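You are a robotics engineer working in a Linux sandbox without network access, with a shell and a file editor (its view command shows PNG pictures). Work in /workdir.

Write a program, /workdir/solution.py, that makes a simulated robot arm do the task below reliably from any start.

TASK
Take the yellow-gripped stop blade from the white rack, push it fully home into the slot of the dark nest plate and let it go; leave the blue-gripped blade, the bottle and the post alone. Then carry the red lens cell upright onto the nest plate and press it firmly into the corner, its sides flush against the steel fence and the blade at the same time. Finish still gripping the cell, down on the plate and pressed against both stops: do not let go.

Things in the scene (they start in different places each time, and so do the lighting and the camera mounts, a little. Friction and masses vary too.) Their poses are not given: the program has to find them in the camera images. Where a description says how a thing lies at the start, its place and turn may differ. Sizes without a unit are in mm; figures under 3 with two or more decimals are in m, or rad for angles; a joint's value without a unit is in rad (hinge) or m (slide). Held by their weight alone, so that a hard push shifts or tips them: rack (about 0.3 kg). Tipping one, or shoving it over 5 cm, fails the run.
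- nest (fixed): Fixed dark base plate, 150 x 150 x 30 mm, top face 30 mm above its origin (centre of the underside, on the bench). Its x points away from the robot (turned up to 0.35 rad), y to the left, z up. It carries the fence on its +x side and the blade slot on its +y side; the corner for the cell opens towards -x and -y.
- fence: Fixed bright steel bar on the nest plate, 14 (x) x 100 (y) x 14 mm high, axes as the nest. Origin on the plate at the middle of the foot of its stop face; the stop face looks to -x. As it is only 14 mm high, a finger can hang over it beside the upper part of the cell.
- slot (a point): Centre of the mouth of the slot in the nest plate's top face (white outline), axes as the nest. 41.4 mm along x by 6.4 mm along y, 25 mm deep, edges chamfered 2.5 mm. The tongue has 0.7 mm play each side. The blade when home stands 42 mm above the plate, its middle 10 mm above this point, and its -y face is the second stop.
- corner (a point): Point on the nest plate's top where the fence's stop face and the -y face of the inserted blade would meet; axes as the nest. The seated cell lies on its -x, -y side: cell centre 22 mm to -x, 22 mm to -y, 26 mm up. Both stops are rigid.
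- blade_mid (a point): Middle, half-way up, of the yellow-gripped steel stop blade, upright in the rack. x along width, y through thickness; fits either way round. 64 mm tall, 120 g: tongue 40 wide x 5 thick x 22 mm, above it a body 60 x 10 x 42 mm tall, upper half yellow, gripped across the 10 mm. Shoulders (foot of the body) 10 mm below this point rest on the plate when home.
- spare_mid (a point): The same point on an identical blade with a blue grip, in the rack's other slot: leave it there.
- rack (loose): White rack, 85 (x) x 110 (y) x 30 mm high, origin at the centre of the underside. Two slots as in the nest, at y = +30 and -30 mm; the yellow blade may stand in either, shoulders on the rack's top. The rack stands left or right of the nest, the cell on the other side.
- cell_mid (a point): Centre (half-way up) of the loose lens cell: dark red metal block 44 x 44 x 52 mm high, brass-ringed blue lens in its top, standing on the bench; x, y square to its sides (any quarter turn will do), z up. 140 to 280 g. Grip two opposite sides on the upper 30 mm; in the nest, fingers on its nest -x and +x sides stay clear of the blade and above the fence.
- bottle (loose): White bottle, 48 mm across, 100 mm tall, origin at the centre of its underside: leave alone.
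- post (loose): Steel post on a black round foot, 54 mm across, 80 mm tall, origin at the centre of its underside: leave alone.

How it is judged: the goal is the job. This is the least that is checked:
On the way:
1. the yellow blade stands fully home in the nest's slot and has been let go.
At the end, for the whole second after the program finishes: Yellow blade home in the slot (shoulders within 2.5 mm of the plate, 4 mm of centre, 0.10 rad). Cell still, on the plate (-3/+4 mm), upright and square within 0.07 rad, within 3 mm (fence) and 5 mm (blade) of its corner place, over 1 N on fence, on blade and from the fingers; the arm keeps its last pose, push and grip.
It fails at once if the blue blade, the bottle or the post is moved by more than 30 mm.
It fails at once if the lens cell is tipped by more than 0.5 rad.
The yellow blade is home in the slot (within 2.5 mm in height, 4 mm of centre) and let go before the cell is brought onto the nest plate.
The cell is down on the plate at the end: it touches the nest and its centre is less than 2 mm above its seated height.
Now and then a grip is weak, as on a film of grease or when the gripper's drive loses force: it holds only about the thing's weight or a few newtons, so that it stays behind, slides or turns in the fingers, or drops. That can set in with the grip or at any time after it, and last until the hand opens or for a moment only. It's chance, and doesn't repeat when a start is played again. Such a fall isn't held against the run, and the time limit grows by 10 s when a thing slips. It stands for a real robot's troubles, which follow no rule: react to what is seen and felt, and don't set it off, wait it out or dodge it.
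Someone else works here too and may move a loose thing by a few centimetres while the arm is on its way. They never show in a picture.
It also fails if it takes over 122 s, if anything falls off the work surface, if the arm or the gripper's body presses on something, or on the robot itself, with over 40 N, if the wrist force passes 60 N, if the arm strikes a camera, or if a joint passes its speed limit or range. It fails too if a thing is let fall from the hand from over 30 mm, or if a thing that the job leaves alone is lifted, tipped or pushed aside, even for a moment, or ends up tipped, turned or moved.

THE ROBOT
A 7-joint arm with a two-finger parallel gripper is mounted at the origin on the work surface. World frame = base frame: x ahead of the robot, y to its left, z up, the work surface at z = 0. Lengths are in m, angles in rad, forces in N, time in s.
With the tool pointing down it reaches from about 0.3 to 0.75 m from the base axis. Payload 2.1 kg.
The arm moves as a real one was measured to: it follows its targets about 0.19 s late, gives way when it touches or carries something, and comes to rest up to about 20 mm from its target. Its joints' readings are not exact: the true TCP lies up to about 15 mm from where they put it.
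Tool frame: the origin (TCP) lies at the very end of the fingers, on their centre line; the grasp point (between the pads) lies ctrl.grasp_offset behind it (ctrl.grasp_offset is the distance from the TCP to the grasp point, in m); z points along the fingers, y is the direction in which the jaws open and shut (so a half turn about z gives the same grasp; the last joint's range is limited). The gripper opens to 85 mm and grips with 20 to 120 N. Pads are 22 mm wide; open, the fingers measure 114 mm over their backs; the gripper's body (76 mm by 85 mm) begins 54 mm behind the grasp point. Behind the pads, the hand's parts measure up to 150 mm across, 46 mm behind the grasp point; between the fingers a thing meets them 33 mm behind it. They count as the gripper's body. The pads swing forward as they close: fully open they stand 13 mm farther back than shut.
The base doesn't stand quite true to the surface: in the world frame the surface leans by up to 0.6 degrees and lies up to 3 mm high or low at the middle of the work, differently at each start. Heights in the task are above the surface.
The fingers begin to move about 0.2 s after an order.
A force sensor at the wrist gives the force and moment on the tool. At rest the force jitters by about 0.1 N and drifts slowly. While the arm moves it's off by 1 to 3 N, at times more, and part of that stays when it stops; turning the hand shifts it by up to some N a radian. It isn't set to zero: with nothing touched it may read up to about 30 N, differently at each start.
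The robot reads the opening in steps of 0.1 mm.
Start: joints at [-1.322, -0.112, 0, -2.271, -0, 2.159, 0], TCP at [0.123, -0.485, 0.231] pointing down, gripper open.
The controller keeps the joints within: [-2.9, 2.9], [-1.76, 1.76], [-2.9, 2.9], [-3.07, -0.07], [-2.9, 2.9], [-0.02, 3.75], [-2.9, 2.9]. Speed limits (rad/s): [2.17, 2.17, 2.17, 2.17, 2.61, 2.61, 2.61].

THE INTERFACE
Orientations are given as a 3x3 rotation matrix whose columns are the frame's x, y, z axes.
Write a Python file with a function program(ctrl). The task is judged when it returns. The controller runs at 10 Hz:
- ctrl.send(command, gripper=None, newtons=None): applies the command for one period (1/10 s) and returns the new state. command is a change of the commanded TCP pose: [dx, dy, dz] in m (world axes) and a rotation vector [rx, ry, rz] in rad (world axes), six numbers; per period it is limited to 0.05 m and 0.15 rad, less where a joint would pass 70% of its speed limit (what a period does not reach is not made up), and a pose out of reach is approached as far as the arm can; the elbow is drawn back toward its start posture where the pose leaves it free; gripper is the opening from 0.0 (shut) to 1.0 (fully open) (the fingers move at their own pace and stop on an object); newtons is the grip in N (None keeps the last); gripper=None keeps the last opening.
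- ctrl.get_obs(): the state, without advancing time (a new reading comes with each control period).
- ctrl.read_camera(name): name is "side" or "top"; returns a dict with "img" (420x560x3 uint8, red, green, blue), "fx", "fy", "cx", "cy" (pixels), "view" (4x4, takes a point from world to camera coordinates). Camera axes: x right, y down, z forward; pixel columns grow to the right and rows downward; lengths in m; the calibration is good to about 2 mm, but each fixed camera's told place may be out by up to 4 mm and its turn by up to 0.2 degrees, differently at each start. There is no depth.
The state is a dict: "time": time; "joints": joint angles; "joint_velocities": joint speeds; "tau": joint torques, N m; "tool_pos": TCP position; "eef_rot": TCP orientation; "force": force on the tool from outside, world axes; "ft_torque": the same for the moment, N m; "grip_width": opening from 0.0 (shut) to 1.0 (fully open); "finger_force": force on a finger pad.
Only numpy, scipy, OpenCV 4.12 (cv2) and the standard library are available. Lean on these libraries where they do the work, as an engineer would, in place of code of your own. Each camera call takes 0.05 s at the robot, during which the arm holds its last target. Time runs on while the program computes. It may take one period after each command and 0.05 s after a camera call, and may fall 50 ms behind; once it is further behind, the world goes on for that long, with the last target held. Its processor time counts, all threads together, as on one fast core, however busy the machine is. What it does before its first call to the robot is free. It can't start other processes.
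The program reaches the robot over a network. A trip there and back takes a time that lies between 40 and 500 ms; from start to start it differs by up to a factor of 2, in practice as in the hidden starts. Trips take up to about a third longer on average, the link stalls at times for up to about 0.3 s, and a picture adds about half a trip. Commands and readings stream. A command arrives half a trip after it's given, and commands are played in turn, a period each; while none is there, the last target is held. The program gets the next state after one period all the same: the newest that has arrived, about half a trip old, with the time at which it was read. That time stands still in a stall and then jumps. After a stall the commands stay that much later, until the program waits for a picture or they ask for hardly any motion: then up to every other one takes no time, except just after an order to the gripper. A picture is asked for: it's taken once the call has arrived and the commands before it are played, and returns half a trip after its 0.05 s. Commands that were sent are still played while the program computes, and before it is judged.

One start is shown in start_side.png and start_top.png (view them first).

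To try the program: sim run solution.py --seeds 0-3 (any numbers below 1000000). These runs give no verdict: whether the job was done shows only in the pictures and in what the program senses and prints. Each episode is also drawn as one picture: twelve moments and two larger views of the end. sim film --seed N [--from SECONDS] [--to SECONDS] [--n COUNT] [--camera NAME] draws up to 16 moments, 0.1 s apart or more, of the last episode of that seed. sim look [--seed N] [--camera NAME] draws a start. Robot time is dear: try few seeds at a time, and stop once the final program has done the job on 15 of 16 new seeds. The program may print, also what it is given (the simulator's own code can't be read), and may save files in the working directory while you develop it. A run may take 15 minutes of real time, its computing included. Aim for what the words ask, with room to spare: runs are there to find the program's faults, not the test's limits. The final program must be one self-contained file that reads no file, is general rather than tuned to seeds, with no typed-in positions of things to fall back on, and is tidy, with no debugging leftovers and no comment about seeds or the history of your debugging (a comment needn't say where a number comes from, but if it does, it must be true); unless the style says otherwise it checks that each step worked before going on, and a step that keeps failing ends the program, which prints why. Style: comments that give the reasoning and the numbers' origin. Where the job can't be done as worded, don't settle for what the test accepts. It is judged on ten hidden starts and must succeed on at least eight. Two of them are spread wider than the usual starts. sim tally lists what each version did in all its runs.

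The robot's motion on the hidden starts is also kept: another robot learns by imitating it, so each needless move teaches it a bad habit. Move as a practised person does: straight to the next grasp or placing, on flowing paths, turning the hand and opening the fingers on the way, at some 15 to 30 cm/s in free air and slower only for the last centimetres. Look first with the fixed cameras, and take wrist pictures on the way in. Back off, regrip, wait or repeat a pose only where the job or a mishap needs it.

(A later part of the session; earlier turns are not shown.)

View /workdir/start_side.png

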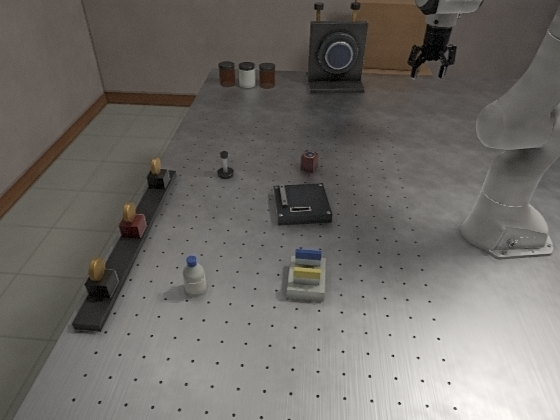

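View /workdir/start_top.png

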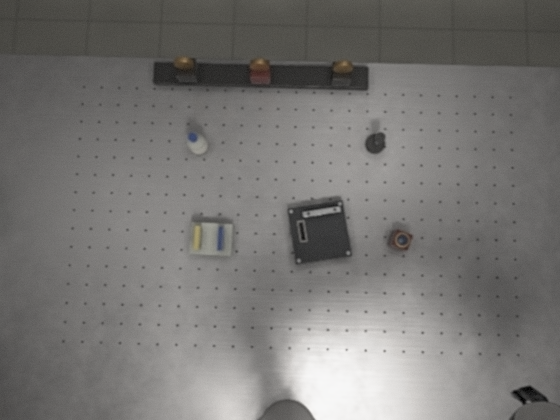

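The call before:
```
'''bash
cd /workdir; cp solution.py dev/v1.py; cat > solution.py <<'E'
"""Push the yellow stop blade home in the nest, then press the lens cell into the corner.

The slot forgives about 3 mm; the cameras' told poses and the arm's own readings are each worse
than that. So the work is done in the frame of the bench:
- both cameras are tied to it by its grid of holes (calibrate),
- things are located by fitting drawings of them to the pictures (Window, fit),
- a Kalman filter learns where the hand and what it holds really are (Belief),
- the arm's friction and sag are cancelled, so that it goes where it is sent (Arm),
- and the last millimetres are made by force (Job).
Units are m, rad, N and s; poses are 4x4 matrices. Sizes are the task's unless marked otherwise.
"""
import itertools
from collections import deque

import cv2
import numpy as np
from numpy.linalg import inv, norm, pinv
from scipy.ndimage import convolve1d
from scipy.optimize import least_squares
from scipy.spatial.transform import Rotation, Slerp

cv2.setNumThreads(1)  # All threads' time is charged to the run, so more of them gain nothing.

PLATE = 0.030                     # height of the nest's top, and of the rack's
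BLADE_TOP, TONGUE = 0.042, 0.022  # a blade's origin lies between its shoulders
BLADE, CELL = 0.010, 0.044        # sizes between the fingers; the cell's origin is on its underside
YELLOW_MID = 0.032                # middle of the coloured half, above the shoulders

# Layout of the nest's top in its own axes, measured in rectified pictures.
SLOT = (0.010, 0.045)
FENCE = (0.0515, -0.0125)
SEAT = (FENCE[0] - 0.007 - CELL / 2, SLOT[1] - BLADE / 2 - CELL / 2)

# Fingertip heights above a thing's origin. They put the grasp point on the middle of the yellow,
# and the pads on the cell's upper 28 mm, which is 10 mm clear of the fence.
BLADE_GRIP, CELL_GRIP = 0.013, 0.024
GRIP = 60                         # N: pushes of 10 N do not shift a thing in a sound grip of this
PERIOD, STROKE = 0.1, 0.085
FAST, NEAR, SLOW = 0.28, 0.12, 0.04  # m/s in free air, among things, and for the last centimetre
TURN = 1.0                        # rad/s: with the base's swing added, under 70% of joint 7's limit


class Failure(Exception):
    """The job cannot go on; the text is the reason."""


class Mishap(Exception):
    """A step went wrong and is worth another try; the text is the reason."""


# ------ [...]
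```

        return cv2.GaussianBlur(share, (0, 0), self.blur).reshape(-1, n)

    def residual(self, drawing):
        basis = np.c_[self.cover(self.back + drawing + self.front), self.ramps][self.use]
        colours = np.linalg.solve(basis.T @ basis + 0.01 * np.eye(basis.shape[1]), basis.T @ self.data)
        return (self.data - basis @ colours).ravel()


def misfit(windows, draw, x):
    return sum(np.log(w.residual(draw(w.view, x)).var() + 1e-6) for w in windows)


def fit(windows, draw, x, steps, rounds=7):
    """Fit draw(view, x) to the windows; return x and the share of the first that it explains.

    Drawings change in jumps, so the slopes are taken over the given steps (about half a pixel),
    and each window is weighed anew by how well it is matched; hence a Gauss-Newton loop by hand.
    """
    def residuals(x):
        return [w.residual(draw(w.view, x)) for w in windows]

    x = np.array(x, float)
    for _ in range(rounds):
        now = residuals(x)
        weight = np.concatenate([1 / (w.blur * np.hypot(r.std() + 1e-6, r / 3)) for r, w in zip(now, windows)])
        slopes = np.array([np.concatenate(residuals(x + d)) - np.concatenate(residuals(x - d))
                           for d in np.diag(steps)]).T / 2
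        dx = np.linalg.lstsq(slopes * weight[:, None], -np.concatenate(now) * weight, rcond=None)[0]
        x += np.clip(dx, -4, 4) * steps
        if abs(dx).max() < 0.1:
            break
    first = windows[0]
    return x, 1 - first.residual(draw(first.view, x)).var() / (first.residual([]).var() + 1e-6)


def spot(view, colour, drawing, reach):
    """Where, within `reach` pixels, a one-paint drawing of that colour really is: its bench xy."""
    points = drawing[0][1]
    window = Window(view, points, 7, CHROMA)
    shape = window.cover(drawing)[:, 1].reshape(window.h, window.w)
    (u, v), tint = window.lo, np.pad(view.tint(colour), reach)
    around = tint[v:v + window.h + 2 * reach, u:u + window.w + 2 * reach]
    at = cv2.minMaxLoc(cv2.matchTemplate(around, shape, cv2.TM_CCOEFF))[3]
    return view.lift(view.project(points.mean(0)) + at - reach, points[:, 2].mean())[0]


def faces(view, name, corners):
    """The faces of a box that the camera sees, each in a paint of its own."""
    drawing = []
    for axis, end in itertools.product(range(3), (0, 1)):
        face = corners[CORNERS[:, axis] == end]
        if (face.mean(0) - corners.mean(0)) @ (view.eye - face.mean(0)) > 0:
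            drawing.append(((name, axis, end), face))
    return drawing


def draw_nest_top(view, T):
    """Screws, the slot's outline and the fence; the marks' sizes are fitted to pictures."""
    screws = [((i, j), circle(T, 0.0658 * i + 0.0008, 0.0658 * j, 0, 0.0045)) for i in (-1, 1) for j in (-1, 1)]
    slot = [("line", box(T, *SLOT, 0.0281, 0.0093, 0, 0)), ("slot", box(T, *SLOT, 0.0247, 0.0054, 0, 0))]
    return screws + slot + faces(view, "fence", box(T, *FENCE, 0.007, 0.05, 0, 0.014))


def draw_nest(view, T):
    return faces(view, "plate", box(T, 0, 0, 0.075, 0.075, -PLATE, 0)) + draw_nest_top(view, T)


def grip_box(T):
    return box(T, 0, 0, 0.03, 0.005, 0.0217, BLADE_TOP)


def blade_box(T):
    return box(T, 0, 0, 0.03, 0.005, -TONGUE, BLADE_TOP)


def draw_grip(view, T, name="yellow"):
    """A blade as it shows in colour alone: the steel only hides what is behind it."""
    return [(None, box(T, 0, 0, 0.03, 0.005, 0, 0.0217))] + faces(view, name, grip_box(T))


def draw_blade(view, T, strips=1, tongue=TONGUE):
    """A whole blade. Strips of their own paint take up the shadows of the fingers."""
    drawing = []
    for name, half_x, half_y, z0, z1 in (("tongue", 0.02, 0.0025, -tongue, 0), ("body", 0.03, 0.005, 0, 0.0217),
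                                         ("grip", 0.03, 0.005, 0.0217, BLADE_TOP)):
        drawing += faces(view, name, box(T, 0, 0, half_x, half_y, z0, z1))
        y, half = half_y * np.sign(apply(inv(T), view.eye)[1]), half_x / strips
        drawing += [((name, i), box(T, (2 * i + 1) * half - half_x, y, half, 0, z0, z1)) for i in range(1, strips)]
    return drawing


def draw_rack(view, yellow):
    """Both grips; the yellow blade's y axis is taken to point at the blue one."""
    blades = [(yellow, "yellow"), (yellow @ frame((0, 0.06, 0)), "blue")]
    blades.sort(key=lambda blade: -norm(blade[0][:3, 3] - view.eye))
    return [part for T, name in blades for part in draw_grip(view, T, name)]


def cell_box(T):
    return box(T, 0, 0, CELL / 2, CELL / 2, 0, 0.052)


def draw_cell(view, T):
    """The cell, over its fading reflection in the bench; the lens's size is fitted to pictures."""
    mirrored = [(depth, box(T, 0, 0, CELL / 2, CELL / 2, -depth, 0)) for depth in (0.025, 0.01)]
    lens = [("ring", circle(T, 0, 0, 0.054, 0.0195)), ("lens", circle(T, 0, 0, 0.054, 0.014))]
    return mirrored + faces(view, "cell", cell_box(T)) + lens


def pad_setback(width):
    """How far the pads end behind the TCP: 13 mm when fully open, little until half open."""
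    return 0.013 * (width / STROKE) ** 3


def draw_hand(view, T, width, both):
    """The gripper's rough outline, matched to pictures by eye: body, and near or both fingers."""
    near, end = np.sign(apply(inv(T), view.eye)[1]), -pad_setback(width)
    parts = [np.vstack([circle(T, 0, 0, z, 0.036) for z in (-0.18, -0.115)]),
             box(T, 0, 0, 0.019, 0.036, -0.115, -0.075)]
    for side in (near, -near) if both else (near,):
        pad = box(T, 0, side * (width / 2 + 0.004), 0.011, 0.004, end - 0.038, end)
        heel = box(T, 0, side * (width / 2 + 0.016), 0.0135, 0.012, end - 0.052, end - 0.042)
        knuckle = box(T, 0, side * (0.045 + width / 8), 0.0135, 0.015, -0.11, -0.09)
        parts += [pad, np.vstack([heel, knuckle])]
    return [("hand", part) for part in parts]


# ---------------------------------------------------------------------------- finding things
# `views` are (top, side), or the side alone when the arm is over the thing. A right fit explains
# over 0.8 of its window in practice runs, so the limits below only turn away wrong ones.

def find_nest(views):
    """Pose of the nest's top: a dark square seen from above, refined on the marks it carries."""
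    shade = views[0].rectify(cv2.GaussianBlur(np.log(views[0].grey + 5), (0, 0), 1), PLATE)
    candidates = []
    for yaw in np.arange(-0.7, 0.71, 0.07):
        square = np.ones((51, 51), np.float32)
        outline = box(flat(0, 0, yaw), 0, 0, 0.075, 0.075, 0, 0)[:, :2] / MAP_STEP + 25
        cv2.fillConvexPoly(square, cv2.convexHull(np.int32(outline * 16)), 0, shift=4)
        xy, score = peak(np.pad(cv2.matchTemplate(shade, square, cv2.TM_CCOEFF_NORMED), 25))
        candidates.append((score, *xy, yaw))
    x = max(candidates)[1:]
    for half, soften, step in ((0.06, 1.5, 0.003), (0.07, 0, 0.001)):  # The rim has shadows: stay inside.
        face = box(flat(*x, PLATE), 0, 0, half, half, 0, 0)
        windows = [Window(view, face, 3, LUMA, keep=face, soften=soften) for view in views]
        x, quality = fit(windows, lambda view, x: draw_nest_top(view, flat(*x, PLATE)), x, (step, step, 15 * step))
    return flat(*x, PLATE) if quality > 0.5 else None


def fit_rack(views, xy, yaw, front=()):
    """Pose of the yellow blade as it stands in the rack near xy, or None."""
    grips = box(flat(*xy, yaw, PLATE), 0, 0.03, 0.03, 0.035, 0.02, BLADE_TOP)
    windows = [Window(view, grips, 6, CHROMA, front=front) for view in views]
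    x, quality = fit(windows, lambda view, x: draw_rack(view, flat(*x, PLATE)), (*xy, yaw), (0.001, 0.001, 0.03))
    yellow = flat(*x, PLATE)
    return yellow if quality > 0.8 and all(shows_yellow(view, yellow) for view in views) else None


def shows_yellow(view, blade):
    """Whether both ends of a blade's grip look yellow; a fit alone would accept any colour."""
    ends = view.project(apply(blade, [[(x, 0, YELLOW_MID) for x in (-0.02, 0.02)]]))
    return cv2.remap(view.tint("yellow"), ends.astype(np.float32), None, cv2.INTER_LINEAR).min() > 0.04


def find_rack(views):
    yellow, _ = peak(colour_map(views, "yellow", PLATE + YELLOW_MID, 0.008))
    blue, _ = peak(colour_map(views, "blue", PLATE + YELLOW_MID, 0.008), abs(distance_map(yellow) - 0.06) < 0.02)
    dx, dy = blue - yellow
    return fit_rack(views, yellow, np.arctan2(-dx, dy))


def find_fallen_blade(views, nest):
    """Pose of the yellow blade lying or leaning anywhere, its y axis upward; or None."""
    def seen_at(z):  # Only at the right height do both cameras put the yellow in one place.
        xy, score = peak(np.minimum(*[colour_map([view], "yellow", z, 0.008) for view in views]))
        return score, *xy, z

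    def pose(x):
        lying = frame(turn=(0, x[5], 0)) @ frame(turn=(np.pi / 2 - x[4], 0, 0))
        return flat(x[0], x[1], x[3], x[2]) @ lying @ frame((0, 0, -YELLOW_MID))

    def colour(view, x):
        return faces(view, "grip", grip_box(pose((*x, 0, 0))))

    def whole(view, x):
        return draw_blade(view, pose(x))

    _, *middle = max(seen_at(z) for z in np.arange(0.005, 0.08, 0.01))
    around = box(frame(middle), 0, 0, 0.055, 0.055, -0.005, 0.005)
    tinted = [Window(view, around, 2, CHROMA) for view in views]
    windows = tinted + [Window(view, around, 2, LUMA, back=draw_nest(view, nest)) for view in views]
    x = min([(*middle, yaw) for yaw in np.arange(8) * np.pi / 8], key=lambda x: misfit(tinted, colour, x))
    x, _ = fit(tinted, colour, x, (0.002, 0.002, 0.002, 0.06))
    fits = []
    for flip in (0, np.pi):  # The yellow looks the same either way round; only the steel tells.
        starts = [(*x[:3], x[3] + flip, rise, 0) for rise in (0, -0.4, 0.4, 0.8, 1.2)]
        fits.append(fit(windows, whole, min(starts, key=lambda x: misfit(windows, whole, x)),
                        (0.001, 0.001, 0.001, 0.03, 0.06, 0.06), 5))
    x, quality = min(fits, key=lambda found: misfit(windows, whole, found[0]))
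    for z in (BLADE / 2, PLATE + BLADE / 2):  # Lying flat fixes three of the six numbers exactly.
        if abs(x[2] - z) < 0.004 and abs(x[4:]).max() < 0.2:
            (px, py, yaw), quality = fit(windows, lambda view, p: whole(view, (p[0], p[1], z, p[2], 0, 0)),
                                         x[[0, 1, 3]], (0.001, 0.001, 0.03), 3)
            x = np.array([px, py, z, yaw, 0, 0])
    return pose(x) if quality > 0.7 else None


def fit_cell(views, xy, z, reach, front=()):
    """Pose of the cell standing at height z within `reach` pixels of xy, or None."""
    def draw(view, x):
        return draw_cell(view, flat(*x, z))

    T = flat(*xy, 0, z)
    xy = spot(views[-1], "red", [("red", cell_box(T)), (None, circle(T, 0, 0, 0.054, 0.017))], reach)
    around = np.vstack([circle(flat(*xy, 0, z), 0, 0, height, 0.03) for height in (0, 0.052)])
    windows = [Window(view, around, 3, channels, front=front) for channels in (CHROMA, LUMA) for view in views[::-1]]
    x = min([(*xy, yaw) for yaw in np.arange(8) * np.pi / 16], key=lambda x: misfit(windows, draw, x))
    x, quality = fit(windows, draw, x, (0.001, 0.001, 0.05))
    return flat(*x, z) if quality > 0.7 else None


def find_cell(views, nest):
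    """Pose of the cell, standing on the bench or on the nest; or None."""
    on_nest = abs(apply(inv(nest), np.dstack([MAP_XY, 0 * IN_REACH]))[..., :2]).max(2) < 0.075
    xy, on_bench = peak(colour_map(views, "red", 0.025, 0.016), ~on_nest)
    xy_nest, on_plate = peak(colour_map(views, "red", PLATE + 0.025, 0.016), on_nest)
    return fit_cell(views, xy, 0, 10) if on_bench > on_plate else fit_cell(views, xy_nest, PLATE, 10)


def shows_lens(top, cell):
    """Whether the cell has its blue lens upward; a tipped one is red all over from above."""
    middle = top.project(apply(cell, (0, 0, 0.054)))
    r, _, b = cv2.getRectSubPix(top.img, (5, 5), tuple(middle)).mean((0, 1))
    return b > r


def find_bystanders(views, nest, blade, cell):
    """(xy, radius, height) of the bottle, by its blue cap, and the post, by its dark foot."""
    free = (distance_map(blade[:2, 3]) > 0.1) & (distance_map(cell[:2, 3]) > 0.05)
    bottle, blueness = peak(colour_map(views, "blue", 0.094, 0.006), free)
    shade = views[0].rectify(np.log(views[0].grey + 5), 0.01)
    foot = cv2.GaussianBlur(shade, (0, 0), 0.03 / MAP_STEP) - cv2.GaussianBlur(shade, (0, 0), 0.012 / MAP_STEP)
    post, darkness = peak(foot, free & (distance_map(bottle) > 0.06) & (distance_map(nest[:2, 3]) > 0.125))
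    # One that is not seen stands beyond the map, and so out of the way.
    return [(bottle, 0.024, 0.1)] * int(blueness > 0.08) + [(post, 0.027, 0.08)] * int(darkness > 0.15)


# ---------------------------------------------------------------------------- finding the hand
# Each mark is a dark-to-light outline: its points, and for each a point on the light side. Their
# sizes, and JOINT_ERROR below, were fitted to pictures and touches from practice runs.

def wrist_cap(view, T, joints):
    """The slanted dark cap on top of the wrist; it does not turn with the last joint."""
    rim = T @ flat(0, 0, -joints[6]) @ frame((-0.0014, 0.0012, -0.3545), (0, -0.237, 0)) @ np.diag([1.044, 1, 1, 1])
    return circle(rim, 0, 0, 0, 0.0335, 48), circle(rim, 0, 0, 0, 0.0355, 48)


def wrist_ring(view, T, joints):
    """The lower edge of the white wrist, and the flanks of the black coupling under it."""
    eye = apply(inv(T), view.eye)
    facing = np.arctan2(eye[1], eye[0])
    a = facing + np.linspace(-1.1, 1.1, 25)
    a = a[(np.cos(a - np.pi / 4) < 0.6) & (np.cos(a - np.pi / 4) > -0.97)]  # Not at the handle or the knob.
    arc = np.c_[0.0431 * np.cos(a), 0.0431 * np.sin(a), np.full(len(a), -0.1841)]
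    up = np.cross(np.c_[-np.sin(a), np.cos(a), 0 * a], eye - arc)
    up *= -np.sign(up[:, 2:]) / norm(up, axis=1, keepdims=True)
    flanks = np.array([(-s * 0.0358 * np.sin(facing), s * 0.0358 * np.cos(facing), z)
                       for s in (-1, 1) for z in np.linspace(-0.15, -0.12, 8)])
    return apply(T, np.vstack([arc, flanks])), apply(T, np.vstack([arc + 0.002 * up, flanks * (1.05, 1.05, 1)]))


MARKS = {"top": (wrist_cap, (0.2, 0.2)), "side": (wrist_ring, (0.7, 0.3))}  # with their scatter in pixels


def edge_shift(view, points, outside, reach=12):
    """The shift in pixels that lays an outline on its edge in the picture, or None."""
    uv = view.project(points)
    normal = view.project(outside) - uv
    normal /= norm(normal, axis=1, keepdims=True)
    grey = cv2.GaussianBlur(view.grey, (0, 0), 0.6)

    def sample(at):
        return cv2.remap(grey, at.astype(np.float32), None, cv2.INTER_CUBIC, borderMode=cv2.BORDER_REPLICATE)

    shifts = np.mgrid[-reach:reach + 1, -reach:reach + 1].reshape(2, -1).T
    light, dark = (sample(uv + shifts[:, None] + d * normal) for d in (1.5, -1.5))
    shift = shifts[((light - dark) / (light + dark + 10)).mean(1).argmax()]
    along, across = np.linspace(-2.5, 2.5, 41), normal[:, None]
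    for _ in range(2):  # From whole pixels to the steepest slope along each normal.
        at = (uv + shift)[:, None] + along[:, None] * across
        slope = sample(at + 0.75 * across) - sample(at - 0.75 * across)
        crest = np.maximum(slope - 0.7 * slope.max(1, keepdims=True), 0) + 1e-9
        offset = crest @ along / crest.sum(1)
        good = (slope.max(1) > 0.08 * sample(at)[:, 20] + 2) & (abs(offset) < 2)
        if good.mean() < 0.5:
            return None
        shift = shift + least_squares(lambda s: normal[good] @ s - offset[good], (0, 0), loss="cauchy", f_scale=0.3).x
    return shift


# The Franka arm's (a, d, quarter turns of twist); they reproduce the TCP that the robot reports.
LINKS = [frame(turn=(twist * np.pi / 2, 0, 0)) @ frame((a, 0, d)) for a, d, twist in (
    (0, 0.333, 0), (0, 0, -1), (0, 0.316, 1), (0.0825, 0, 1), (-0.0825, 0.384, -1), (0, 0, 1), (0.088, 0, 1))]
FLANGE, TOOL = 0.107, 0.2804
JOINT_ERROR = np.array([2.2, 6.0, 4.2, -5.2, 18.5, -6.1, 0]) * 1e-3  # true angle less reading


def kinematics(q, length=TOOL):
    """Pose and Jacobian of the point `length` along the last joint's axis."""
    chain = np.array(list(itertools.accumulate((link @ flat(0, 0, a) for link, a in zip(LINKS, q)), np.matmul)))
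    T, axes = chain[-1] @ frame((0, 0, length)), chain[:, :3, 2]
    return T, np.vstack([np.cross(axes, T[:3, 3] - chain[:, :3, 3]).T, axes.T])


class Belief:
    """Kalman filter for where the hand, and the thing in it, are on the bench.

    Its 16 numbers are what JOINT_ERROR leaves (7), the base's shift and turn (3 + 3), and the
    held thing's slip: along the pads' x and z, and about the axis of the jaws.
    """
    SPREAD = [0.0015] * 7 + [0.002] * 3 + [0.0015] * 3
    FIRM, LOOSE = (0.001, 0.0005, 0.01), (0.02, 0.02, 0.4)

    def __init__(self, base):
        self.base, self.grasp = base, None
        self.x, self.P = np.zeros(16), np.diag(np.r_[self.SPREAD, self.FIRM] ** 2)

    def hand(self, q, x=None):
        x = self.x if x is None else x
        return frame(x[7:10], x[10:13]) @ self.base @ kinematics(q + JOINT_ERROR + x[:7])[0]

    def gripped(self, q, thing):
        self.grasp, self.x[13:] = (q, thing), 0
        self.allow_slip(self.FIRM)

    def allow_slip(self, spread):
        self.P[13:], self.P[:, 13:] = 0, 0
        self.P[13:, 13:] = np.diag(np.square(spread))

    def in_hand(self, x=None):
        """The thing's pose in the hand: as at the grasp, but centred and squared by the pads."""
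        x = self.x if x is None else x
        q, thing = self.grasp
        T = inv(self.hand(q, x)) @ thing
        across = T[:3, abs(T[1, :3]).argmax()]
        T = moved(T, np.r_[0, -T[1, 3], 0, np.cross(across, (0, np.sign(across[1]), 0))])
        return frame((x[13], 0, x[14]), (0, x[15], 0)) @ T

    def held(self, q, x=None):
        return self.hand(q, x) @ self.in_hand(x)

    def update(self, predict, seen, noise, gate=np.inf):
        """Take in that predict(x) was seen, unless that is over `gate` deviations off."""
        now = predict(self.x)
        H = np.array([predict(self.x + d) - now for d in np.eye(16) * 1e-4]).T / 1e-4
        S, miss = H @ self.P @ H.T + np.diag(np.square(noise)), seen - now
        if miss @ inv(S) @ miss > gate ** 2:
            return False
        gain = self.P @ H.T @ inv(S)
        self.x, self.P = self.x + gain @ miss, self.P - gain @ H @ self.P
        return True

    def see_hand(self, view, q, q_rate):
        mark, noise = MARKS[view.name]
        T = self.hand(q)
        if T[2, 2] > -0.95:  # The marks are known only for a hand that points down.
            return
        points, outside = mark(view, T, q)
        shift = edge_shift(view, points, outside)
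        if shift is None:
            return
        middle, expected = apply(inv(T), points.mean(0)), view.project(points.mean(0))
        # Picture and reading may be a period apart, which counts while the arm still moves.
        noise = np.hypot(noise, view.project(apply(self.hand(q + PERIOD * q_rate), middle)) - expected)
        sighting = (lambda x: view.project(apply(self.hand(q, x), middle))), expected + shift, noise
        if not self.update(*sighting, gate=5) and view.name == "top":
            # The cap is hard to mistake, so it is JOINT_ERROR that must give way.
            self.P[:7, :7] += 0.01 ** 2 * np.eye(7)
            self.update(*sighting, gate=5)


# ---------------------------------------------------------------------------- moving the arm
# The arm acts as springs at the joints and at the flange, against dry friction and a sag (N m).
# These round values match the joint torques logged in slow test moves.

JOINT_SPRING = np.diag([40, 30, 50, 25, 35, 25, 10])
FLANGE_SPRING = np.diag([400, 400, 400, 15, 15, 15])
FRICTION = np.array([0.9, 1.0, 0.68, 0.9, 0.73, 0.76, 0.44])
SAG = np.array([0, -2.15, 0.33, 0.82, 0.05, 0.16, 0.04])
ELBOW_RETURN = 0.075  # per period, from the same logs
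START_JOINTS = np.array([-1.322, -0.112, 0, -2.271, 0, 2.159, 0])
DEADLINE = 118


class Arm:
    """Leads the hand along poses in the bench frame.

    Each command is the wanted pose plus the stretch of the springs that carries friction, sag,
    the `load` and the wanted `push` on the surroundings. What error remains is fed back along
    the axes set in `servo`; in contact they are switched off, so that the arm gives way.
    """

    def __init__(self, ctrl, belief):
        self.ctrl, self.belief, self.obs = ctrl, belief, ctrl.get_obs()
        self.q = self.joints.copy()  # the readings that are wanted
        self.command = kinematics(START_JOINTS)[0]
        self.drag = np.clip(self.spring() @ (START_JOINTS - self.q) - SAG, -FRICTION, FRICTION)
        self.servo, self.trim, self.push, self.load = np.ones(6), np.zeros(6), np.zeros(3), 0.0
        self.trail = deque(maxlen=10)  # Readings follow the commands by up to a second.
        self.zero, self.order = self.obs["force"], (None, None)

    @property
    def joints(self):
        return self.obs["joints"]

    @property
    def pose(self):
        return self.belief.hand(self.joints)

    @property
    def target(self):
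        return self.belief.hand(self.q)

    @property
    def width(self):
        return self.obs["grip_width"] * STROKE

    @property
    def force(self):
        return self.obs["force"] - self.zero

    @property
    def speed(self):
        return norm(kinematics(self.joints)[1][:3] @ self.obs["joint_velocities"])

    def tare(self):
        self.zero = self.obs["force"]

    def follow_zero(self):
        """In free air, follow the sensor's drift, too slowly to swallow a contact."""
        self.zero = self.zero + 0.25 * np.clip(self.force, -1.5, 1.5)

    def spring(self):
        J = kinematics(self.q, FLANGE)[1]
        return JOINT_SPRING + J.T @ FLANGE_SPRING @ J

    def fingers(self, width, newtons=None):
        """Order the gripper with the next step."""
        self.order = width / STROKE, newtons

    def step(self, target=None):
        target, before = self.target if target is None else target, self.q
        J = kinematics(self.q)[1]
        self.q = self.q - (np.eye(7) - pinv(J) @ J)[2] * ELBOW_RETURN * self.q[2]
        for _ in range(2):
            self.q = self.q + pinv(kinematics(self.q)[1]) @ between(self.target, target)
        wanted, J = kinematics(self.q)

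        # The delay is not known, so only what lies outside the whole recent path counts as error.
        self.trail.append(wanted)
        errors = between(kinematics(self.joints)[0], np.array(self.trail))
        error = np.clip(0, errors.min(0), errors.max(0)) * self.servo
        # Lean on each joint's friction the way it has to go. Short of the full friction, that
        # cannot drive a joint past its goal, so this fast loop does not hunt despite the delay.
        self.drag += FRICTION * ((self.q - before) / 0.001 + pinv(J) @ error / 0.004)
        self.drag = np.clip(self.drag, -FRICTION, FRICTION)
        if norm(errors[0, :3] - errors[-1, :3]) < 0.06:  # The errors of fast moves pass by themselves.
            self.trim += 0.07 * np.clip(error, -0.004, 0.004)

        torque = SAG + 0.95 * self.drag + J[:3].T @ (self.push + (0, 0, self.load))
        change = between(self.command, moved(wanted, J @ np.linalg.solve(self.spring(), torque) + self.trim))
        change /= max(1, norm(change[:3]) / 0.045, norm(change[3:]) / 0.14)  # What is cut off is lost.
        self.command = moved(self.command, change)
        self.obs, self.order = self.ctrl.send(change, *self.order), (None, None)
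        if self.obs["time"] > DEADLINE:
            raise Failure("out of time")

    def relax(self, push=(0, 0, 0)):
        """Make where the hand is its target, with no more than the given push."""
        self.push = np.array(push, float)
        self.step(self.pose)

    def travel(self, legs, stop=None):
        """Flow through the (pose, speed) legs; False if stop() ended that early.

        The path is smoothed over 0.7 s, which rounds its corners and keeps the acceleration near
        a tenth of g, so that even a weak grip has a chance.
        """
        knots, times = [self.target], [0.0]
        for pose, speed in legs:
            leg = between(knots[-1], pose)
            knots.append(pose)
            times.append(times[-1] + max(norm(leg[:3]) / speed, norm(leg[3:]) / TURN, 1e-3))
        knots = np.array(knots)
        t = np.clip(np.arange(-2, np.ceil(times[-1] / PERIOD) + 4) * PERIOD, 0, times[-1])
        places = np.array([np.interp(t, times, axis) for axis in knots[:, :3, 3].T]).T
        turns = Slerp(times, Rotation.from_matrix(knots[:, :3, :3]))(t).as_matrix().reshape(-1, 9)
        window = np.hanning(9)[1:-1]
        for point in convolve1d(np.c_[places, turns], window / window.sum(), axis=0, mode="nearest"):
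            self.step(frame(point[:3], rotvec(point[3:].reshape(3, 3))))
            if stop and stop():
                return False
        return True

    def wait(self, periods, until=lambda: False):
        for _ in range(periods):
            if until():
                return True
            self.step()
        return until()


# ---------------------------------------------------------------------------- the job

class Job:
    def __init__(self, ctrl):
        self.ctrl = ctrl
        views = [View(name, ctrl.read_camera(name)) for name in ("top", "side")]
        self.belief = Belief(calibrate(views))
        self.camera_poses = {view.name: view.pose for view in views}
        self.nest, self.racked = find_nest(views), find_rack(views)
        if self.nest is None or self.racked is None:
            raise Failure("the nest or the blades were not found")
        self.cell = find_cell(views, self.nest)
        if self.cell is None:
            raise Failure("the cell was not found")
        self.bystanders = find_bystanders(views, self.nest, self.racked, self.cell)
        self.home = self.nest @ flat(*SLOT)
        self.fallen = None       # the blade's pose after a fall
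        self.holding = None      # the size of what is between the fingers
        self.squeezed = False
        self.blade_is_home = False
        self.caution = 0.0       # extra room beside the blade for setting the cell down
        self.arm = Arm(ctrl, self.belief)

    def run(self):
        self.repeat(self.place_blade, self.recover_blade, "placing the blade")
        self.repeat(self.place_cell, self.recover_cell, "placing the cell")

    def repeat(self, step, recover, what):
        for tries_left in range(4, -1, -1):
            try:
                return step()
            except Mishap as mishap:
                print(f"{self.arm.obs['time']:.1f} s, {what}: {mishap}")
                if not tries_left:
                    raise Failure(f"{what} keeps failing: {mishap}") from None
            recover()

    # ------------------------------------------------------------------------ shared moves

    def look(self, *names):
        """Take pictures, and learn from each where the hand is."""
        arm, views = self.arm, []
        for name in names:
            view = View(name, self.ctrl.read_camera(name))
            view.pose, arm.obs = self.camera_poses[name], self.ctrl.get_obs()
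            self.belief.see_hand(view, arm.joints, arm.obs["joint_velocities"])
            views.append(view)
        return views

    def hand_outline(self, view, both=True):
        return draw_hand(view, self.arm.pose, self.arm.width, both)

    def held(self, origin):
        """Position of the held thing in the given frame."""
        return (inv(origin) @ self.belief.held(self.arm.joints))[:3, 3]

    def top_on_way(self, goal, half_width):
        """Height of the tallest fixture or bystander near the straight way to the goal."""
        line = np.linspace(self.arm.target[:2, 3], goal[:2, 3], 40)
        return max([PLATE + 0.014] + [top for xy, radius, top in self.bystanders
                                      if norm(line - xy, axis=1).min() < radius + half_width + 0.025])

    def cross(self, goal, z):
        """Legs up to height z and over to above the goal, bowed out where the base is near."""
        start, end = at_height(self.arm.target, max(z, self.arm.target[2, 3])), at_height(goal, z)
        # Half-way the hand points down, and its heading is the plain mean of the two: that is
        # the way round that stays inside the last joint's range.
        middle = flat(0, 0, (yaw_of(pointing_down(start)) + yaw_of(pointing_down(end))) / 2) @ DOWN
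        middle[:3, 3] = (start[:3, 3] + end[:3, 3]) / 2
        middle[:2, 3] *= max(1, min(0.42, norm(end[:2, 3])) / norm(middle[:2, 3]))
        return [(start, FAST), (middle, FAST), (end, FAST)]

    def bumped(self):
        self.arm.follow_zero()
        return norm(self.arm.force) > 9  # Three times the sensor's usual error while moving.

    def move(self, legs):
        """Travel through free air; meeting anything or losing the held thing is a mishap."""
        self.arm.servo[:] = 1
        if not self.arm.travel(legs, lambda: self.bumped() or self.lost()):
            self.arm.relax()
            self.check_hold()
            raise Mishap("met something on the way")

    def reach(self, grip, above):
        """Come down around a thing, and see the fingertips pass its top before going on."""
        arm = self.arm
        self.move([(raised(grip, above), NEAR), (raised(grip, 0.008), NEAR), (grip, SLOW)])
        if not arm.wait(10, lambda: arm.pose[2, 3] < grip[2, 3] + 0.012) or self.bumped():
            arm.relax()
            raise Mishap("a finger came down on something")

    def close_on(self, thing, size):
        arm = self.arm
        arm.servo[:] = 0
        arm.fingers(0, GRIP)
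        firm = arm.wait(16, lambda: arm.obs["finger_force"] > 0.8 * GRIP)
        if not firm or abs(arm.width - size) > 0.004:
            raise Mishap("the fingers did not get a firm hold")
        self.belief.gripped(arm.joints, thing)
        self.holding, self.squeezed = size, False

    def lost(self):
        """Whether the fingers have closed past the held thing. A fading grip is tightened."""
        if self.holding is None:
            return False
        if self.arm.obs["finger_force"] < 0.8 * GRIP and not self.squeezed:
            self.arm.fingers(0, 120)
            self.squeezed = True
        return self.arm.width < self.holding - 0.004

    def check_hold(self):
        if self.lost():
            self.holding = None
            raise Mishap("it slid out of the fingers")

    def let_go(self, width):
        arm = self.arm
        self.holding, arm.servo[:], arm.load = None, 0, 0
        arm.fingers(width)
        arm.relax()
        freed = min(arm.width + 0.004, width - 0.002)
        if not arm.wait(20, lambda: arm.width > freed):
            raise Failure("the fingers do not open")

    def back_off(self, height):
        """Rise straight up; not guarded, as the force that stopped the hand is still on it."""
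        self.arm.servo[:] = 1
        self.arm.travel([(raised(self.arm.target, height), NEAR)])

    def survey(self):
        """Swing to the right, where the arm hides nothing from either camera, and look."""
        x, y = self.arm.target[:2, 3]
        bearing = max(np.arctan2(y, x) - 0.75, -1.35)
        aside = flat(0, 0, bearing) @ flat(0.42, 0, -bearing) @ DOWN
        self.arm.servo[:] = 1
        self.arm.travel(self.cross(aside, 0.17))
        views = self.look("top", "side")
        self.arm.tare()
        return views

    # ------------------------------------------------------------------------ the blade

    def place_blade(self):
        if self.blade_is_home:
            return
        if not self.holding:
            self.take_blade() if self.fallen is None else self.take_fallen_blade()
        self.carry_blade()
        self.insert_blade()

    def sight_rack(self, side):
        xy = spot(side, "yellow", [("grip", grip_box(self.racked))], 35)
        return fit_rack([side], xy, yaw_of(self.racked), self.hand_outline(side))

    def take_blade(self):
        def grip():
            return flat(*self.racked[:2, 3], wrap(yaw_of(self.racked), np.pi), PLATE + BLADE_GRIP) @ DOWN

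        arm = self.arm
        arm.fingers(0.045)  # leaves a finger the same room to either blade, 17 mm
        # One stop, 36 mm over the blade, shows both the hand and whether the rack was moved.
        self.move(self.cross(grip(), 0.145) + [(raised(grip(), 0.065), NEAR)])
        arm.wait(2)
        seen = self.sight_rack(self.look("top", "side")[1])
        if seen is None:
            raise Mishap("the yellow blade is not in the rack")
        change = between(self.racked, seen)
        if norm(change[:3]) > 0.003 or abs(change[5]) > 0.08:  # Else the first, clear view is better.
            self.racked = seen
        self.reach(grip(), 0.055)
        self.close_on(raised(grip(), -BLADE_GRIP) @ DOWN, BLADE)
        arm.load = 1.2

    def take_fallen_blade(self):
        """Grip a lying blade across its width, the hand leaning 45 degrees over the yellow end.

        Leaning as far the other way then stands it up, and it can go into the slot as it is held.
        """
        arm, blade = self.arm, self.fallen
        angle = np.clip(np.arccos(blade[2, 2]) - np.pi / 4, 0, 1.0)  # between the hand and the blade
        # The pads' lower corner stays 0.5 mm off the ground; at 26 mm they will clear the fence.
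        pads = frame((0, 0.011 * np.cos(angle) - 0.0045, 0.026), (-angle, 0, 0))
        grips = [blade @ pads @ flat(0, 0, turn) @ DOWN @ frame((0, 0, pad_setback(0.06)))
                 for turn in (np.pi / 2, -np.pi / 2)]
        # Either way round is the same grip: take the one that asks less of the last joint.
        grip = min(grips, key=lambda T: abs(np.arctan2(T[1, 3], T[0, 3]) - yaw_of(pointing_down(T))))
        arm.fingers(0.08)
        self.move(self.cross(grip, 0.14) + [(raised(grip, 0.06), NEAR)])
        self.reach(grip, 0.04)
        arm.wait(10, lambda: norm(between(arm.pose, grip)[:3]) < 0.0015 and arm.speed < 0.01)
        # Taken as turned half round, the blade goes in with the hand leaning away from the camera.
        self.close_on(blade @ flat(0, 0, np.pi), 0.06)
        self.belief.allow_slip((0.0015, 0.0015, 0.03))
        arm.load = 1.2

    def blade_goal(self, height=0.0, x=0.0, y=0.0):
        """Hand pose that has the blade at this offset from home; the fingers stay off the plate."""
        goal = self.home @ frame((x, y, height)) @ inv(self.belief.in_hand())
        return at_height(goal, max(goal[2, 3], PLATE + 0.003))

    def see_blade(self, side):
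        """Find the blade in the fingers; return the angle by which it turned since last seen."""
        arm, belief = self.arm, self.belief
        held, front = belief.held(arm.joints), self.hand_outline(side, both=False)

        def pose(s):  # shifted and turned in its own plane, about the middle of the yellow
            return held @ frame((s[0], 0, YELLOW_MID + s[1]), (0, s[2], 0)) @ frame((0, 0, -YELLOW_MID))

        def draw(view, s):
            return draw_blade(view, pose(s), 3, np.clip(pose(s)[2, 3] - PLATE, 0.001, TONGUE))

        def picture_of(T):  # the yellow's middle and slope
            a, b = side.project(apply(T, [(-0.03, 0, YELLOW_MID), (0.03, 0, YELLOW_MID)]))
            return np.r_[(a + b) / 2, (b - a)[1]]

        # Colour finds it however far it has slipped; the edges of the steel then make it exact.
        wide = Window(side, grip_box(held), 16, CHROMA, front=front)
        starts = [(0, z, turn) for z in np.arange(-0.024, 0.025, 0.006) for turn in (0, -0.3, 0.3)]
        s = min(starts, key=lambda s: wide.residual([("grip", grip_box(pose(s)))]).var())
        s, quality = fit([wide], lambda view, s: draw_grip(view, pose(s)), s, (0.002, 0.002, 0.05), 4)
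        if quality < 0.6:  # Not made out: the arm's readings and touch have to do.
            return 0.0
        for soften in (1.0, 0):
            windows = [Window(side, grip_box(pose(s)), 8, CHROMA, front=front),
                       Window(side, blade_box(pose(s)), 4, LUMA, front=front, back=draw_nest(side, self.nest),
                              soften=soften)]
            s, _ = fit(windows, draw, s, (0.001, 0.001, 0.03), 4)
        if abs(s[2]) < 0.08:  # within the angle's scatter; the place is surer with the angle fixed
            s = np.r_[fit(windows, lambda view, s: draw(view, (*s, 0)), s[:2], (0.001, 0.001), 3)[0], 0]
        sighting = (lambda x: picture_of(belief.held(arm.joints, x))), picture_of(pose(s)), (0.25, 0.25, 0.6)
        if not belief.update(*sighting, gate=4):
            belief.allow_slip(belief.LOOSE)
            for _ in range(2):  # A large turn is not linear.
                belief.allow_slip(belief.LOOSE)
                belief.update(*sighting)
        return s[2]

    def carry_blade(self):
        arm, hover = self.arm, TONGUE + 0.018
        goal = self.blade_goal(hover)
        # Straight out of the rack, then with the tongue 25 mm over everything, the blue blade too.
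        z = max(self.top_on_way(goal, 0.02), PLATE + BLADE_TOP) + 0.025 + goal[2, 3] - PLATE - hover + TONGUE
        self.move([(raised(arm.target, 0.035), NEAR)] + self.cross(goal, max(z, arm.target[2, 3] + 0.04))
                  + [(goal, NEAR)])
        arm.wait(2)
        views = self.look("top", "side")
        self.check_hold()
        if abs(self.see_blade(views[1])) > 0.12:  # It turned in the fingers: set it upright, look again.
            self.move([(self.blade_goal(hover), NEAR)])
            arm.wait(4)
            self.see_blade(self.look("side")[0])

    def insert_blade(self):
        arm = self.arm
        arm.tare()
        # Led by position until the tongue is 6 mm in, past the chamfer, then pushed by force.
        arm.travel([(self.blade_goal(TONGUE + 0.009), SLOW), (self.blade_goal(TONGUE - 0.006), 0.03)])
        height = self.push_blade()
        for tries in range(4):
            if height < 0.002:
                break
            if height > TONGUE - 0.008 or tries == 0 and arm.pose[2, 3] > PLATE + 0.006:
                self.feel_for_slot(tries)
            else:
                self.regrip_blade(height)
            height = self.push_blade()
        if height >= 0.002:
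            raise Failure("the blade does not go home in the slot")
        self.let_go(max(0.045, self.holding + 0.02))
        self.blade_is_home = True

    def push_blade(self):
        """Push straight down with 10 N until the blade stops; return its height above home.

        A target set far below would also push the hand outward, as the springs are not alike in
        all directions. So the target follows the hand, and sideways forces are given way to.
        """
        arm = self.arm
        arm.servo[:] = 0
        floor, stuck = self.blade_goal()[2, 3], 0
        for _ in range(30):
            sideways = arm.force[:2] - np.clip(arm.force[:2], -0.7, 0.7)
            arm.push = np.r_[np.clip(arm.push[:2] + 0.15 * sideways, -6, 6), max(arm.push[2] - 2.5, -10)]
            arm.step(at_height(arm.target, min(arm.target[2, 3], max(arm.pose[2, 3], floor))))
            stuck = stuck + 1 if arm.force[2] > 5 and arm.speed < 0.004 else 0
            if arm.pose[2, 3] < floor + 0.003 or stuck >= 6 or self.lost():
                break
        side = self.look("side")[0]  # A weak grip lets the hand go down without the blade.
        self.check_hold()
        if abs(self.held(self.home)[2] - TONGUE) < 0.002 and arm.force[2] > 5:
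            # On top of the plate. That fixes the height, and so lets the picture tell the offset.
            self.belief.update(lambda x: self.belief.held(arm.joints, x)[2:3, 3], PLATE + TONGUE, [0.0008])
        self.see_blade(side)
        return self.held(self.home)[2]

    def feel_for_slot(self, tries):
        """Slide the tongue lightly over the slot, wider at each try, until it drops in."""
        arm = self.arm
        _, y, height = self.held(self.home)
        x, sweep = (0, 0.003, -0.003, 0)[tries], np.copysign(0.004 + 0.001 * tries, -y)
        arm.relax((0, 0, -4))
        arm.servo[:] = 1, 1, 0, 1, 1, 1
        arm.travel([(self.blade_goal(height, x, y), 0.008) for y in (0, sweep, -sweep)],
                   lambda: self.held(self.home)[2] < height - 0.003 or self.lost())
        arm.relax((0, 0, -4))

    def regrip_blade(self, height):
        """Take a new hold of a blade that is in the slot but slid in the fingers or sticks."""
        arm, size = self.arm, self.holding
        blade = raised(self.home, height / 2)  # It may or may not drop home when let go.
        grip = raised(blade, BLADE_GRIP) @ DOWN if size == BLADE else arm.pose
        self.let_go(size + 0.015)
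        arm.travel([(grip, SLOW)])
        self.close_on(blade, size)
        self.belief.allow_slip(self.belief.LOOSE)

    def recover_blade(self):
        if self.holding:  # It met something, perhaps because it hangs lower than was thought.
            self.back_off(0.025)
            self.arm.wait(4)
            self.see_blade(self.look("side")[0])
            return
        self.let_go(0.045 if self.fallen is None else 0.08)
        self.back_off(max(0.11 - self.arm.target[2, 3], 0))
        seen = self.sight_rack(self.look("side")[0]) if self.fallen is None else None
        if seen is None:
            views = self.survey()
            self.blade_is_home = self.stands_home(views)
            seen = None if self.blade_is_home else find_rack(views)
        if seen is not None:  # It stayed behind, or fell back in.
            self.racked, self.fallen = seen, None
        elif not self.blade_is_home:
            self.fallen = find_fallen_blade(views, self.nest)
            if self.fallen is None:
                raise Failure("the blade fell and cannot be made out")

    def stands_home(self, views):
        windows = [Window(view, grip_box(self.home), 8, CHROMA) for view in views]
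        shift, quality = fit(windows, lambda view, p: draw_grip(view, self.home @ frame(p)), (0, 0, 0), [0.001] * 3)
        return quality > 0.8 and abs(shift).max() < 0.0025 and shows_yellow(views[1], self.home)

    # ------------------------------------------------------------------------ the cell

    def place_cell(self):
        if not self.holding:
            self.take_cell()
        self.carry_cell()
        for tries_left in (3, 2, 1, 0):
            if self.press_cell():
                return
            if not tries_left:
                raise Failure("the cell does not seat in the corner")
            print(f"{self.arm.obs['time']:.1f} s: the cell shifted in the fingers, taking a new hold")
            self.regrip_cell(SEAT)

    def cell_grip(self, yaw):
        """The grip on the cell's sides that is nearest to this heading."""
        yaw += wrap(yaw_of(self.cell) - yaw, np.pi / 2)
        return flat(*self.cell[:2, 3], yaw, self.cell[2, 3] + CELL_GRIP) @ DOWN

    def best_cell_grip(self):
        """Of the two grips on the way to a quarter turn, the one with room for the fingers.

        If both have 12 mm of room, it is the one that asks less of the last joint.
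        """
        def merit(grip):
            tips = apply(inv(self.nest) @ grip, [(x, y, 0) for x in (-0.011, 0.011) for y in (-0.05, 0.05)])
            if self.cell[2, 3] == 0:
                gaps = [abs(tips[:, :2]).max(1).min() - 0.075]
            else:  # On the plate it is the blade that is in the way.
                gaps = [np.maximum(abs(tips[:, :2] - SLOT) - (0.03, 0.005), 0).max(1).min()]
            knuckles = apply(grip, [(0, -0.06, 0), (0, 0.06, 0)])[:, :2]
            gaps += [norm(knuckles - xy, axis=1).min() - radius - 0.02 for xy, radius, _ in self.bystanders]
            return 200 * min(gaps + [0.012]) - abs(np.arctan2(grip[1, 3], grip[0, 3]) - yaw_of(grip))

        return max((self.cell_grip(yaw_of(self.nest) + turn) for turn in (-np.pi / 4, np.pi / 4)), key=merit)

    def sight_cell(self, side):
        return fit_cell([side], self.cell[:2, 3], self.cell[2, 3], 35, self.hand_outline(side))

    def take_cell(self):
        arm, grip = self.arm, self.best_cell_grip()
        arm.fingers(max(0.07, arm.width))
        z = max(self.top_on_way(grip, 0.045), PLATE + BLADE_TOP, self.cell[2, 3] + 0.054) + 0.03
        # It may have been moved meanwhile, so stop 32 mm over it for a look.
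        self.move(self.cross(grip, z) + [(raised(grip, 0.06), NEAR)])
        seen = self.sight_cell(self.look("side")[0])
        if seen is None:
            raise Mishap("the cell is not where it was")
        if norm(between(self.cell, seen)[:3]) > 0.004:  # Else the first, clear view is better.
            self.cell = seen
            grip = self.cell_grip(yaw_of(grip))
        self.reach(grip, 0.05)
        self.close_on(raised(grip, -CELL_GRIP) @ DOWN, CELL)
        arm.load = 2.0  # the middle of its range

    def on_plate(self, x, y, z=0.0):
        """Pose of the cell on the nest, turned the nearer way that has the fingers on -x and +x."""
        return self.nest @ flat(x, y, np.copysign(np.pi / 2, yaw_of(inv(self.nest) @ self.arm.target)), z)

    def cell_goal(self, x, y, z):
        """Hand pose that has the cell at this offset from its seat."""
        return self.on_plate(SEAT[0] + x, SEAT[1] + y, z) @ inv(self.belief.in_hand())

    def cell_offset(self):
        return self.held(self.nest) - (*SEAT, 0)

    def carry_cell(self):
        """Bring the cell down on the plate, 6 mm short of both stops."""
        arm, y = self.arm, -0.006 - self.caution

        def stop():
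            if self.cell_offset()[2] > 0.004 or norm(self.cell_offset()[:2]) > 0.04:
                arm.follow_zero()
            return norm(arm.force) > 7 or self.lost()

        # As low as is safe, so that a fall is short: over the blade only when coming from its side.
        above = self.cell_goal(-0.012, y - 0.012, 0)
        top = max(self.top_on_way(above, 0.03), PLATE + BLADE_TOP if self.cell_offset()[1] > 0.005 else 0)
        legs = [(self.cell_goal(-0.007, y - 0.002, 0.01), NEAR), (self.cell_goal(-0.006, y, -0.003), SLOW)]
        arm.servo[:] = 1
        arrived = arm.travel(self.cross(above, top + 0.025 + CELL_GRIP) + legs, stop)
        arm.servo[:], arm.load = 0, 0
        if arrived:
            arm.wait(8, lambda: stop() or arm.force[2] > 1.5)
        offset = self.cell_offset()
        if self.lost() or offset[2] > 0.03 or norm(offset[:2]) > 0.03 + self.caution:
            arm.relax()
            self.check_hold()
            raise Mishap("the cell met something on the way")
        if offset[2] > 0.004:  # Down early: it hangs low in the fingers, a poor hold to press with.
            print(f"{arm.obs['time']:.1f} s: the cell slid in the fingers, taking a new hold")
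            self.regrip_cell(offset[:2] + SEAT)

    def press_cell(self):
        """Slide into the corner and press; return whether force and place are both right.

        Friction on one stop can hold the cell off the other. So it first goes along the fence
        with little force on that until it meets the blade, and only then is pressed on both.
        """
        arm, axes = self.arm, self.nest[:3, :3]
        light, first, firm = (0, 0, -2.0), (3, 10, -2), (10, 10, -4)
        arm.servo[:], arm.push = 0, np.array(light)
        arm.travel([(self.cell_goal(0.001, 0.002, -0.001), 0.03)])
        pushes = [*np.linspace(light, first, 5)[1:], first, *np.linspace(first, firm, 5), *[firm] * 30]
        extra, steady = np.zeros(3), 0
        for i, push in enumerate(pushes):
            felt = -axes.T @ arm.force
            short = np.clip(felt, (9, 9, -10), (13, 13, -4)) - felt
            if i > 15:  # By now the readings show the full push: make up what friction took.
                extra = np.clip(extra + 0.15 * short, -6, 6)
            arm.push = axes @ (push + extra)
            arm.step()
            self.check_hold()
            x, y, z = self.cell_offset()
            if y > 0.006 or z < -0.004:  # The fingers slide on the cell; at 11 mm they meet the blade.
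                return False
            steady = steady + 1 if abs(short).max() < 1.5 and arm.speed < 0.003 else 0
            if steady >= 5:  # Seated cells read within 2 mm of nominal; a tilted one stands higher.
                return abs(x) < 0.0035 and y > -0.003 and z < 0.002
        return False

    def regrip_cell(self, xy):
        """Let the cell settle flat on the plate at xy, and take a proper hold of it."""
        arm, cell = self.arm, self.on_plate(*xy)
        self.let_go(CELL + 0.014)
        arm.servo[:] = 1
        arm.travel([(raised(cell, CELL_GRIP) @ DOWN, SLOW)])
        arm.wait(8, lambda: arm.speed < 0.005)
        arm.tare()
        self.close_on(cell, CELL)

    def recover_cell(self):
        if self.holding:  # It may sit off-centre in the fingers and have come down on the blade.
            self.caution += 0.012
            self.back_off(0.02)
            return
        self.let_go(0.07)
        self.back_off(max(0.11 - self.arm.target[2, 3], 0))
        views = self.survey()
        self.cell = find_cell(views, self.nest)
        if self.cell is None or not shows_lens(views[0], self.cell):
            raise Failure("the cell fell and does not stand upright")


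def program(ctrl):
    try:
        Job(ctrl).run()
    except (Failure, Mishap) as why:
        print("Stopped:", why)
    else:
        print("Done: the blade is home and the cell is held pressed into the corner.")
E
cat > dev/tail.py <<'E'

import pickle as _p, zlib as _z, traceback as _tb
np.set_printoptions(precision=1,suppress=True,linewidth=200)
_program=program
_L={'steps':[],'pics':[],'marks':[]}
_HOOK=[]
class _Rec:
    def __init__(s,c): s.c=c;s.grasp_offset=c.grasp_offset
    def get_obs(s): return s.c.get_obs()
    def send(s,*a):
        for h in _HOOK: a=h(*a)
        return s.c.send(*a)
    def read_camera(s,n):
        r=s.c.read_camera(n);_L['pics'].append((n,r,s.c.get_obs(),len(_L['steps'])));return r
_step=Arm.step
def _st(s,t=None):
    _step(s,t);b=s.belief
    _L['steps'].append(dict(q=s.q.copy(),obs=s.obs,cmd=s.command,trim=s.trim.copy(),drag=s.drag.copy(),x=b.x.copy(),zero=s.zero,push=s.push.copy(),load=s.load,grasp=b.grasp))
    j=_L.get('job')
    if j and j.holding:
        w=s.obs['finger_force']<45
        if w!=_L.get('weak',False): print('  %.1f WEAK'%s.obs['time'],w,round(s.obs['finger_force'],1))
        _L['weak']=w
Arm.step=_st
def _wrap(name,extra):
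    f=getattr(Job,name)
    def g(s,*a,**k):
        _L['job']=s;_L['phase']=name;r=f(s,*a,**k);A=s.arm
        print('  %.1f'%A.obs['time'],name,extra(s,r),'F',s.nest[:3,:3].T@A.force,'ff',round(A.obs['finger_force']));return r
    setattr(Job,name,g)
_e=lambda s,r:between(s.arm.target,s.arm.pose)*1e3
for _n in('close_on','feel_for_slot','survey'):_wrap(_n,_e)
_wrap('see_blade',lambda s,r:'%s slip %s'%(s.held(s.home)*1e3,s.belief.x[13:]*1e3))
_wrap('sight_cell',lambda s,r:None if r is None else (r-s.cell)[:2,3]*1e3)
_wrap('sight_rack',lambda s,r:None if r is None else between(s.racked,r)[[0,1,5]]*1e3)
_wrap('carry_cell',lambda s,r:s.cell_offset()*1e3)
_wrap('press_cell',lambda s,r:'%s %s tilt %s'%(r,s.cell_offset()*1e3,between(s.on_plate(0,0),s.belief.held(s.arm.joints))[3:]*1e3))
_cb=Job.carry_blade
def _cb2(s): _L['phase']='carry_blade';return _cb(s)
Job.carry_blade=_cb2
def program(ctrl):
    try: _program(_Rec(ctrl))
    except Exception: print(_tb.format_exc())
    _Rec(ctrl).read_camera('side');_L.pop('job',None)
    key='%08x'%_z.crc32(_L['pics'][0][1]['view'].tobytes());print('KEY',key)
    _p.dump(_L,open('/workdir/data/%s_%s.pkl'%('inj' if _HOOK else 'run',key),'wb'))
E
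cat > dev/t2.py <<'E'
import sys;sys.path.insert(0,'.')
from u import *
import solution as S,time
for f in sorted(glob.glob('data/cap*')):
    d=pickle.load(open(f,'rb'));t=time.process_time();V=[S.View(n,d[n+'0']) for n in('top','side')];S.calibrate(V)
    n,r=S.find_nest(V),S.find_rack(V);c=S.find_cell(V,n);b=S.find_bystanders(V,n,r,c);t=time.process_time()-t
    ty=[cv2.remap(v.tint("yellow"),v.project(S.apply(r,[[(x,0,.032) for x in(-.02,.02)]])).astype(np.float32),None,1).min() for v in V]
    m=V[0].project(S.apply(c,(0,0,.054)));rgb=cv2.getRectSubPix(V[0].img,(5,5),tuple(m)).mean((0,1))
    print(f[9:13],n[:2,3],r[:2,3],c[:3,3],len(b),np.array(ty),rgb,round(t,2))
E
OMP_NUM_THREADS=1 python3 dev/t2.py
```

```text
018f [0.48 0.04] [ 0.48 -0.27] [0.4  0.35 0.  ] 2 [0.15 0.25] [65.12 69.55 78.86] 0.61
0a97 [ 0.5  -0.01] [0.46 0.25] [ 0.45 -0.31  0.  ] 2 [0.19 0.38] [79.91 82.59 87.39] 0.58
11b8 [ 0.65 -0.09] [0.6  0.25] [ 0.4 -0.3  0. ] 2 [0.14 0.24] [48.92 52.87 59.28] 0.46
1ee4 [ 0.62 -0.02] [0.57 0.31] [ 0.59 -0.34  0.  ] 2 [0.21 0.33] [57.17 61.35 71.31] 0.47
3e14 [ 0.55 -0.04] [0.44 0.17] [ 0.54 -0.29  0.  ] 2 [0.13 0.27] [48.44 51.89 59.8 ] 0.5
414d [0.63 0.09] [0.59 0.35] [ 0.57 -0.35  0.  ] 2 [0.16 0.29] [63.16 65.53 72.04] 0.6
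4559 [ 0.5  -0.06] [0.51 0.2 ] [ 0.46 -0.22  0.  ] 2 [0.18 0.25] [47.59 49.82 57.2 ] 0.47
57fd [ 0.6  -0.04] [ 0.58 -0.32] [0.37 0.37 0.  ] 2 [0.19 0.26] [57.97 61.8  71.19] 0.63
6b67 [ 0.62 -0.01] [ 0.57 -0.21] [0.54 0.39 0.  ] 2 [0.2  0.32] [51.35 55.47 63.32] 0.47
751e [ 0.46 -0.05] [ 0.48 -0.31] [0.38 0.37 0.  ] 2 [0.18 0.28] [36.85 39.82 47.57] 0.55
7be7 [0.59 0.04] [ 0.58 -0.2 ] [0.53 0.26 0.  ] 1 [0.14 0.27] [76.78 77.38 81.15] 0.4
84ad [0.62 0.02] [ 0.58 -0.2 ] [0.53 0.31 0.  ] 2 [0.17 0.26] [63.43 65.39 71.73] 0.47
9baa [ 0.59 -0.06] [ 0.57 -0.3 ] [0.52 0.31 0.  ] 2 [0.17 0.25] [69.24 76.62 87.31] 0.49
a223 [ 0.52 -0.11] [ 0.44 -0.3 ] [0.45 0.23 0.  ] 2 [0.21 0.32] [66.21 69.17 74.92] 0.5
cda6 [0.61 0.07] [ 0.58 -0.29] [0.38 0.28 0.  ] 2 [0.2  0.33] [ 83.41  87.06 100.45] 0.49
ef5b [ 0.54 -0.01] [0.55 0.32] [ 0.47 -0.2   0.  ] 2 [0.17 0.31] [62.33 64.64 70.22] 0.34
```

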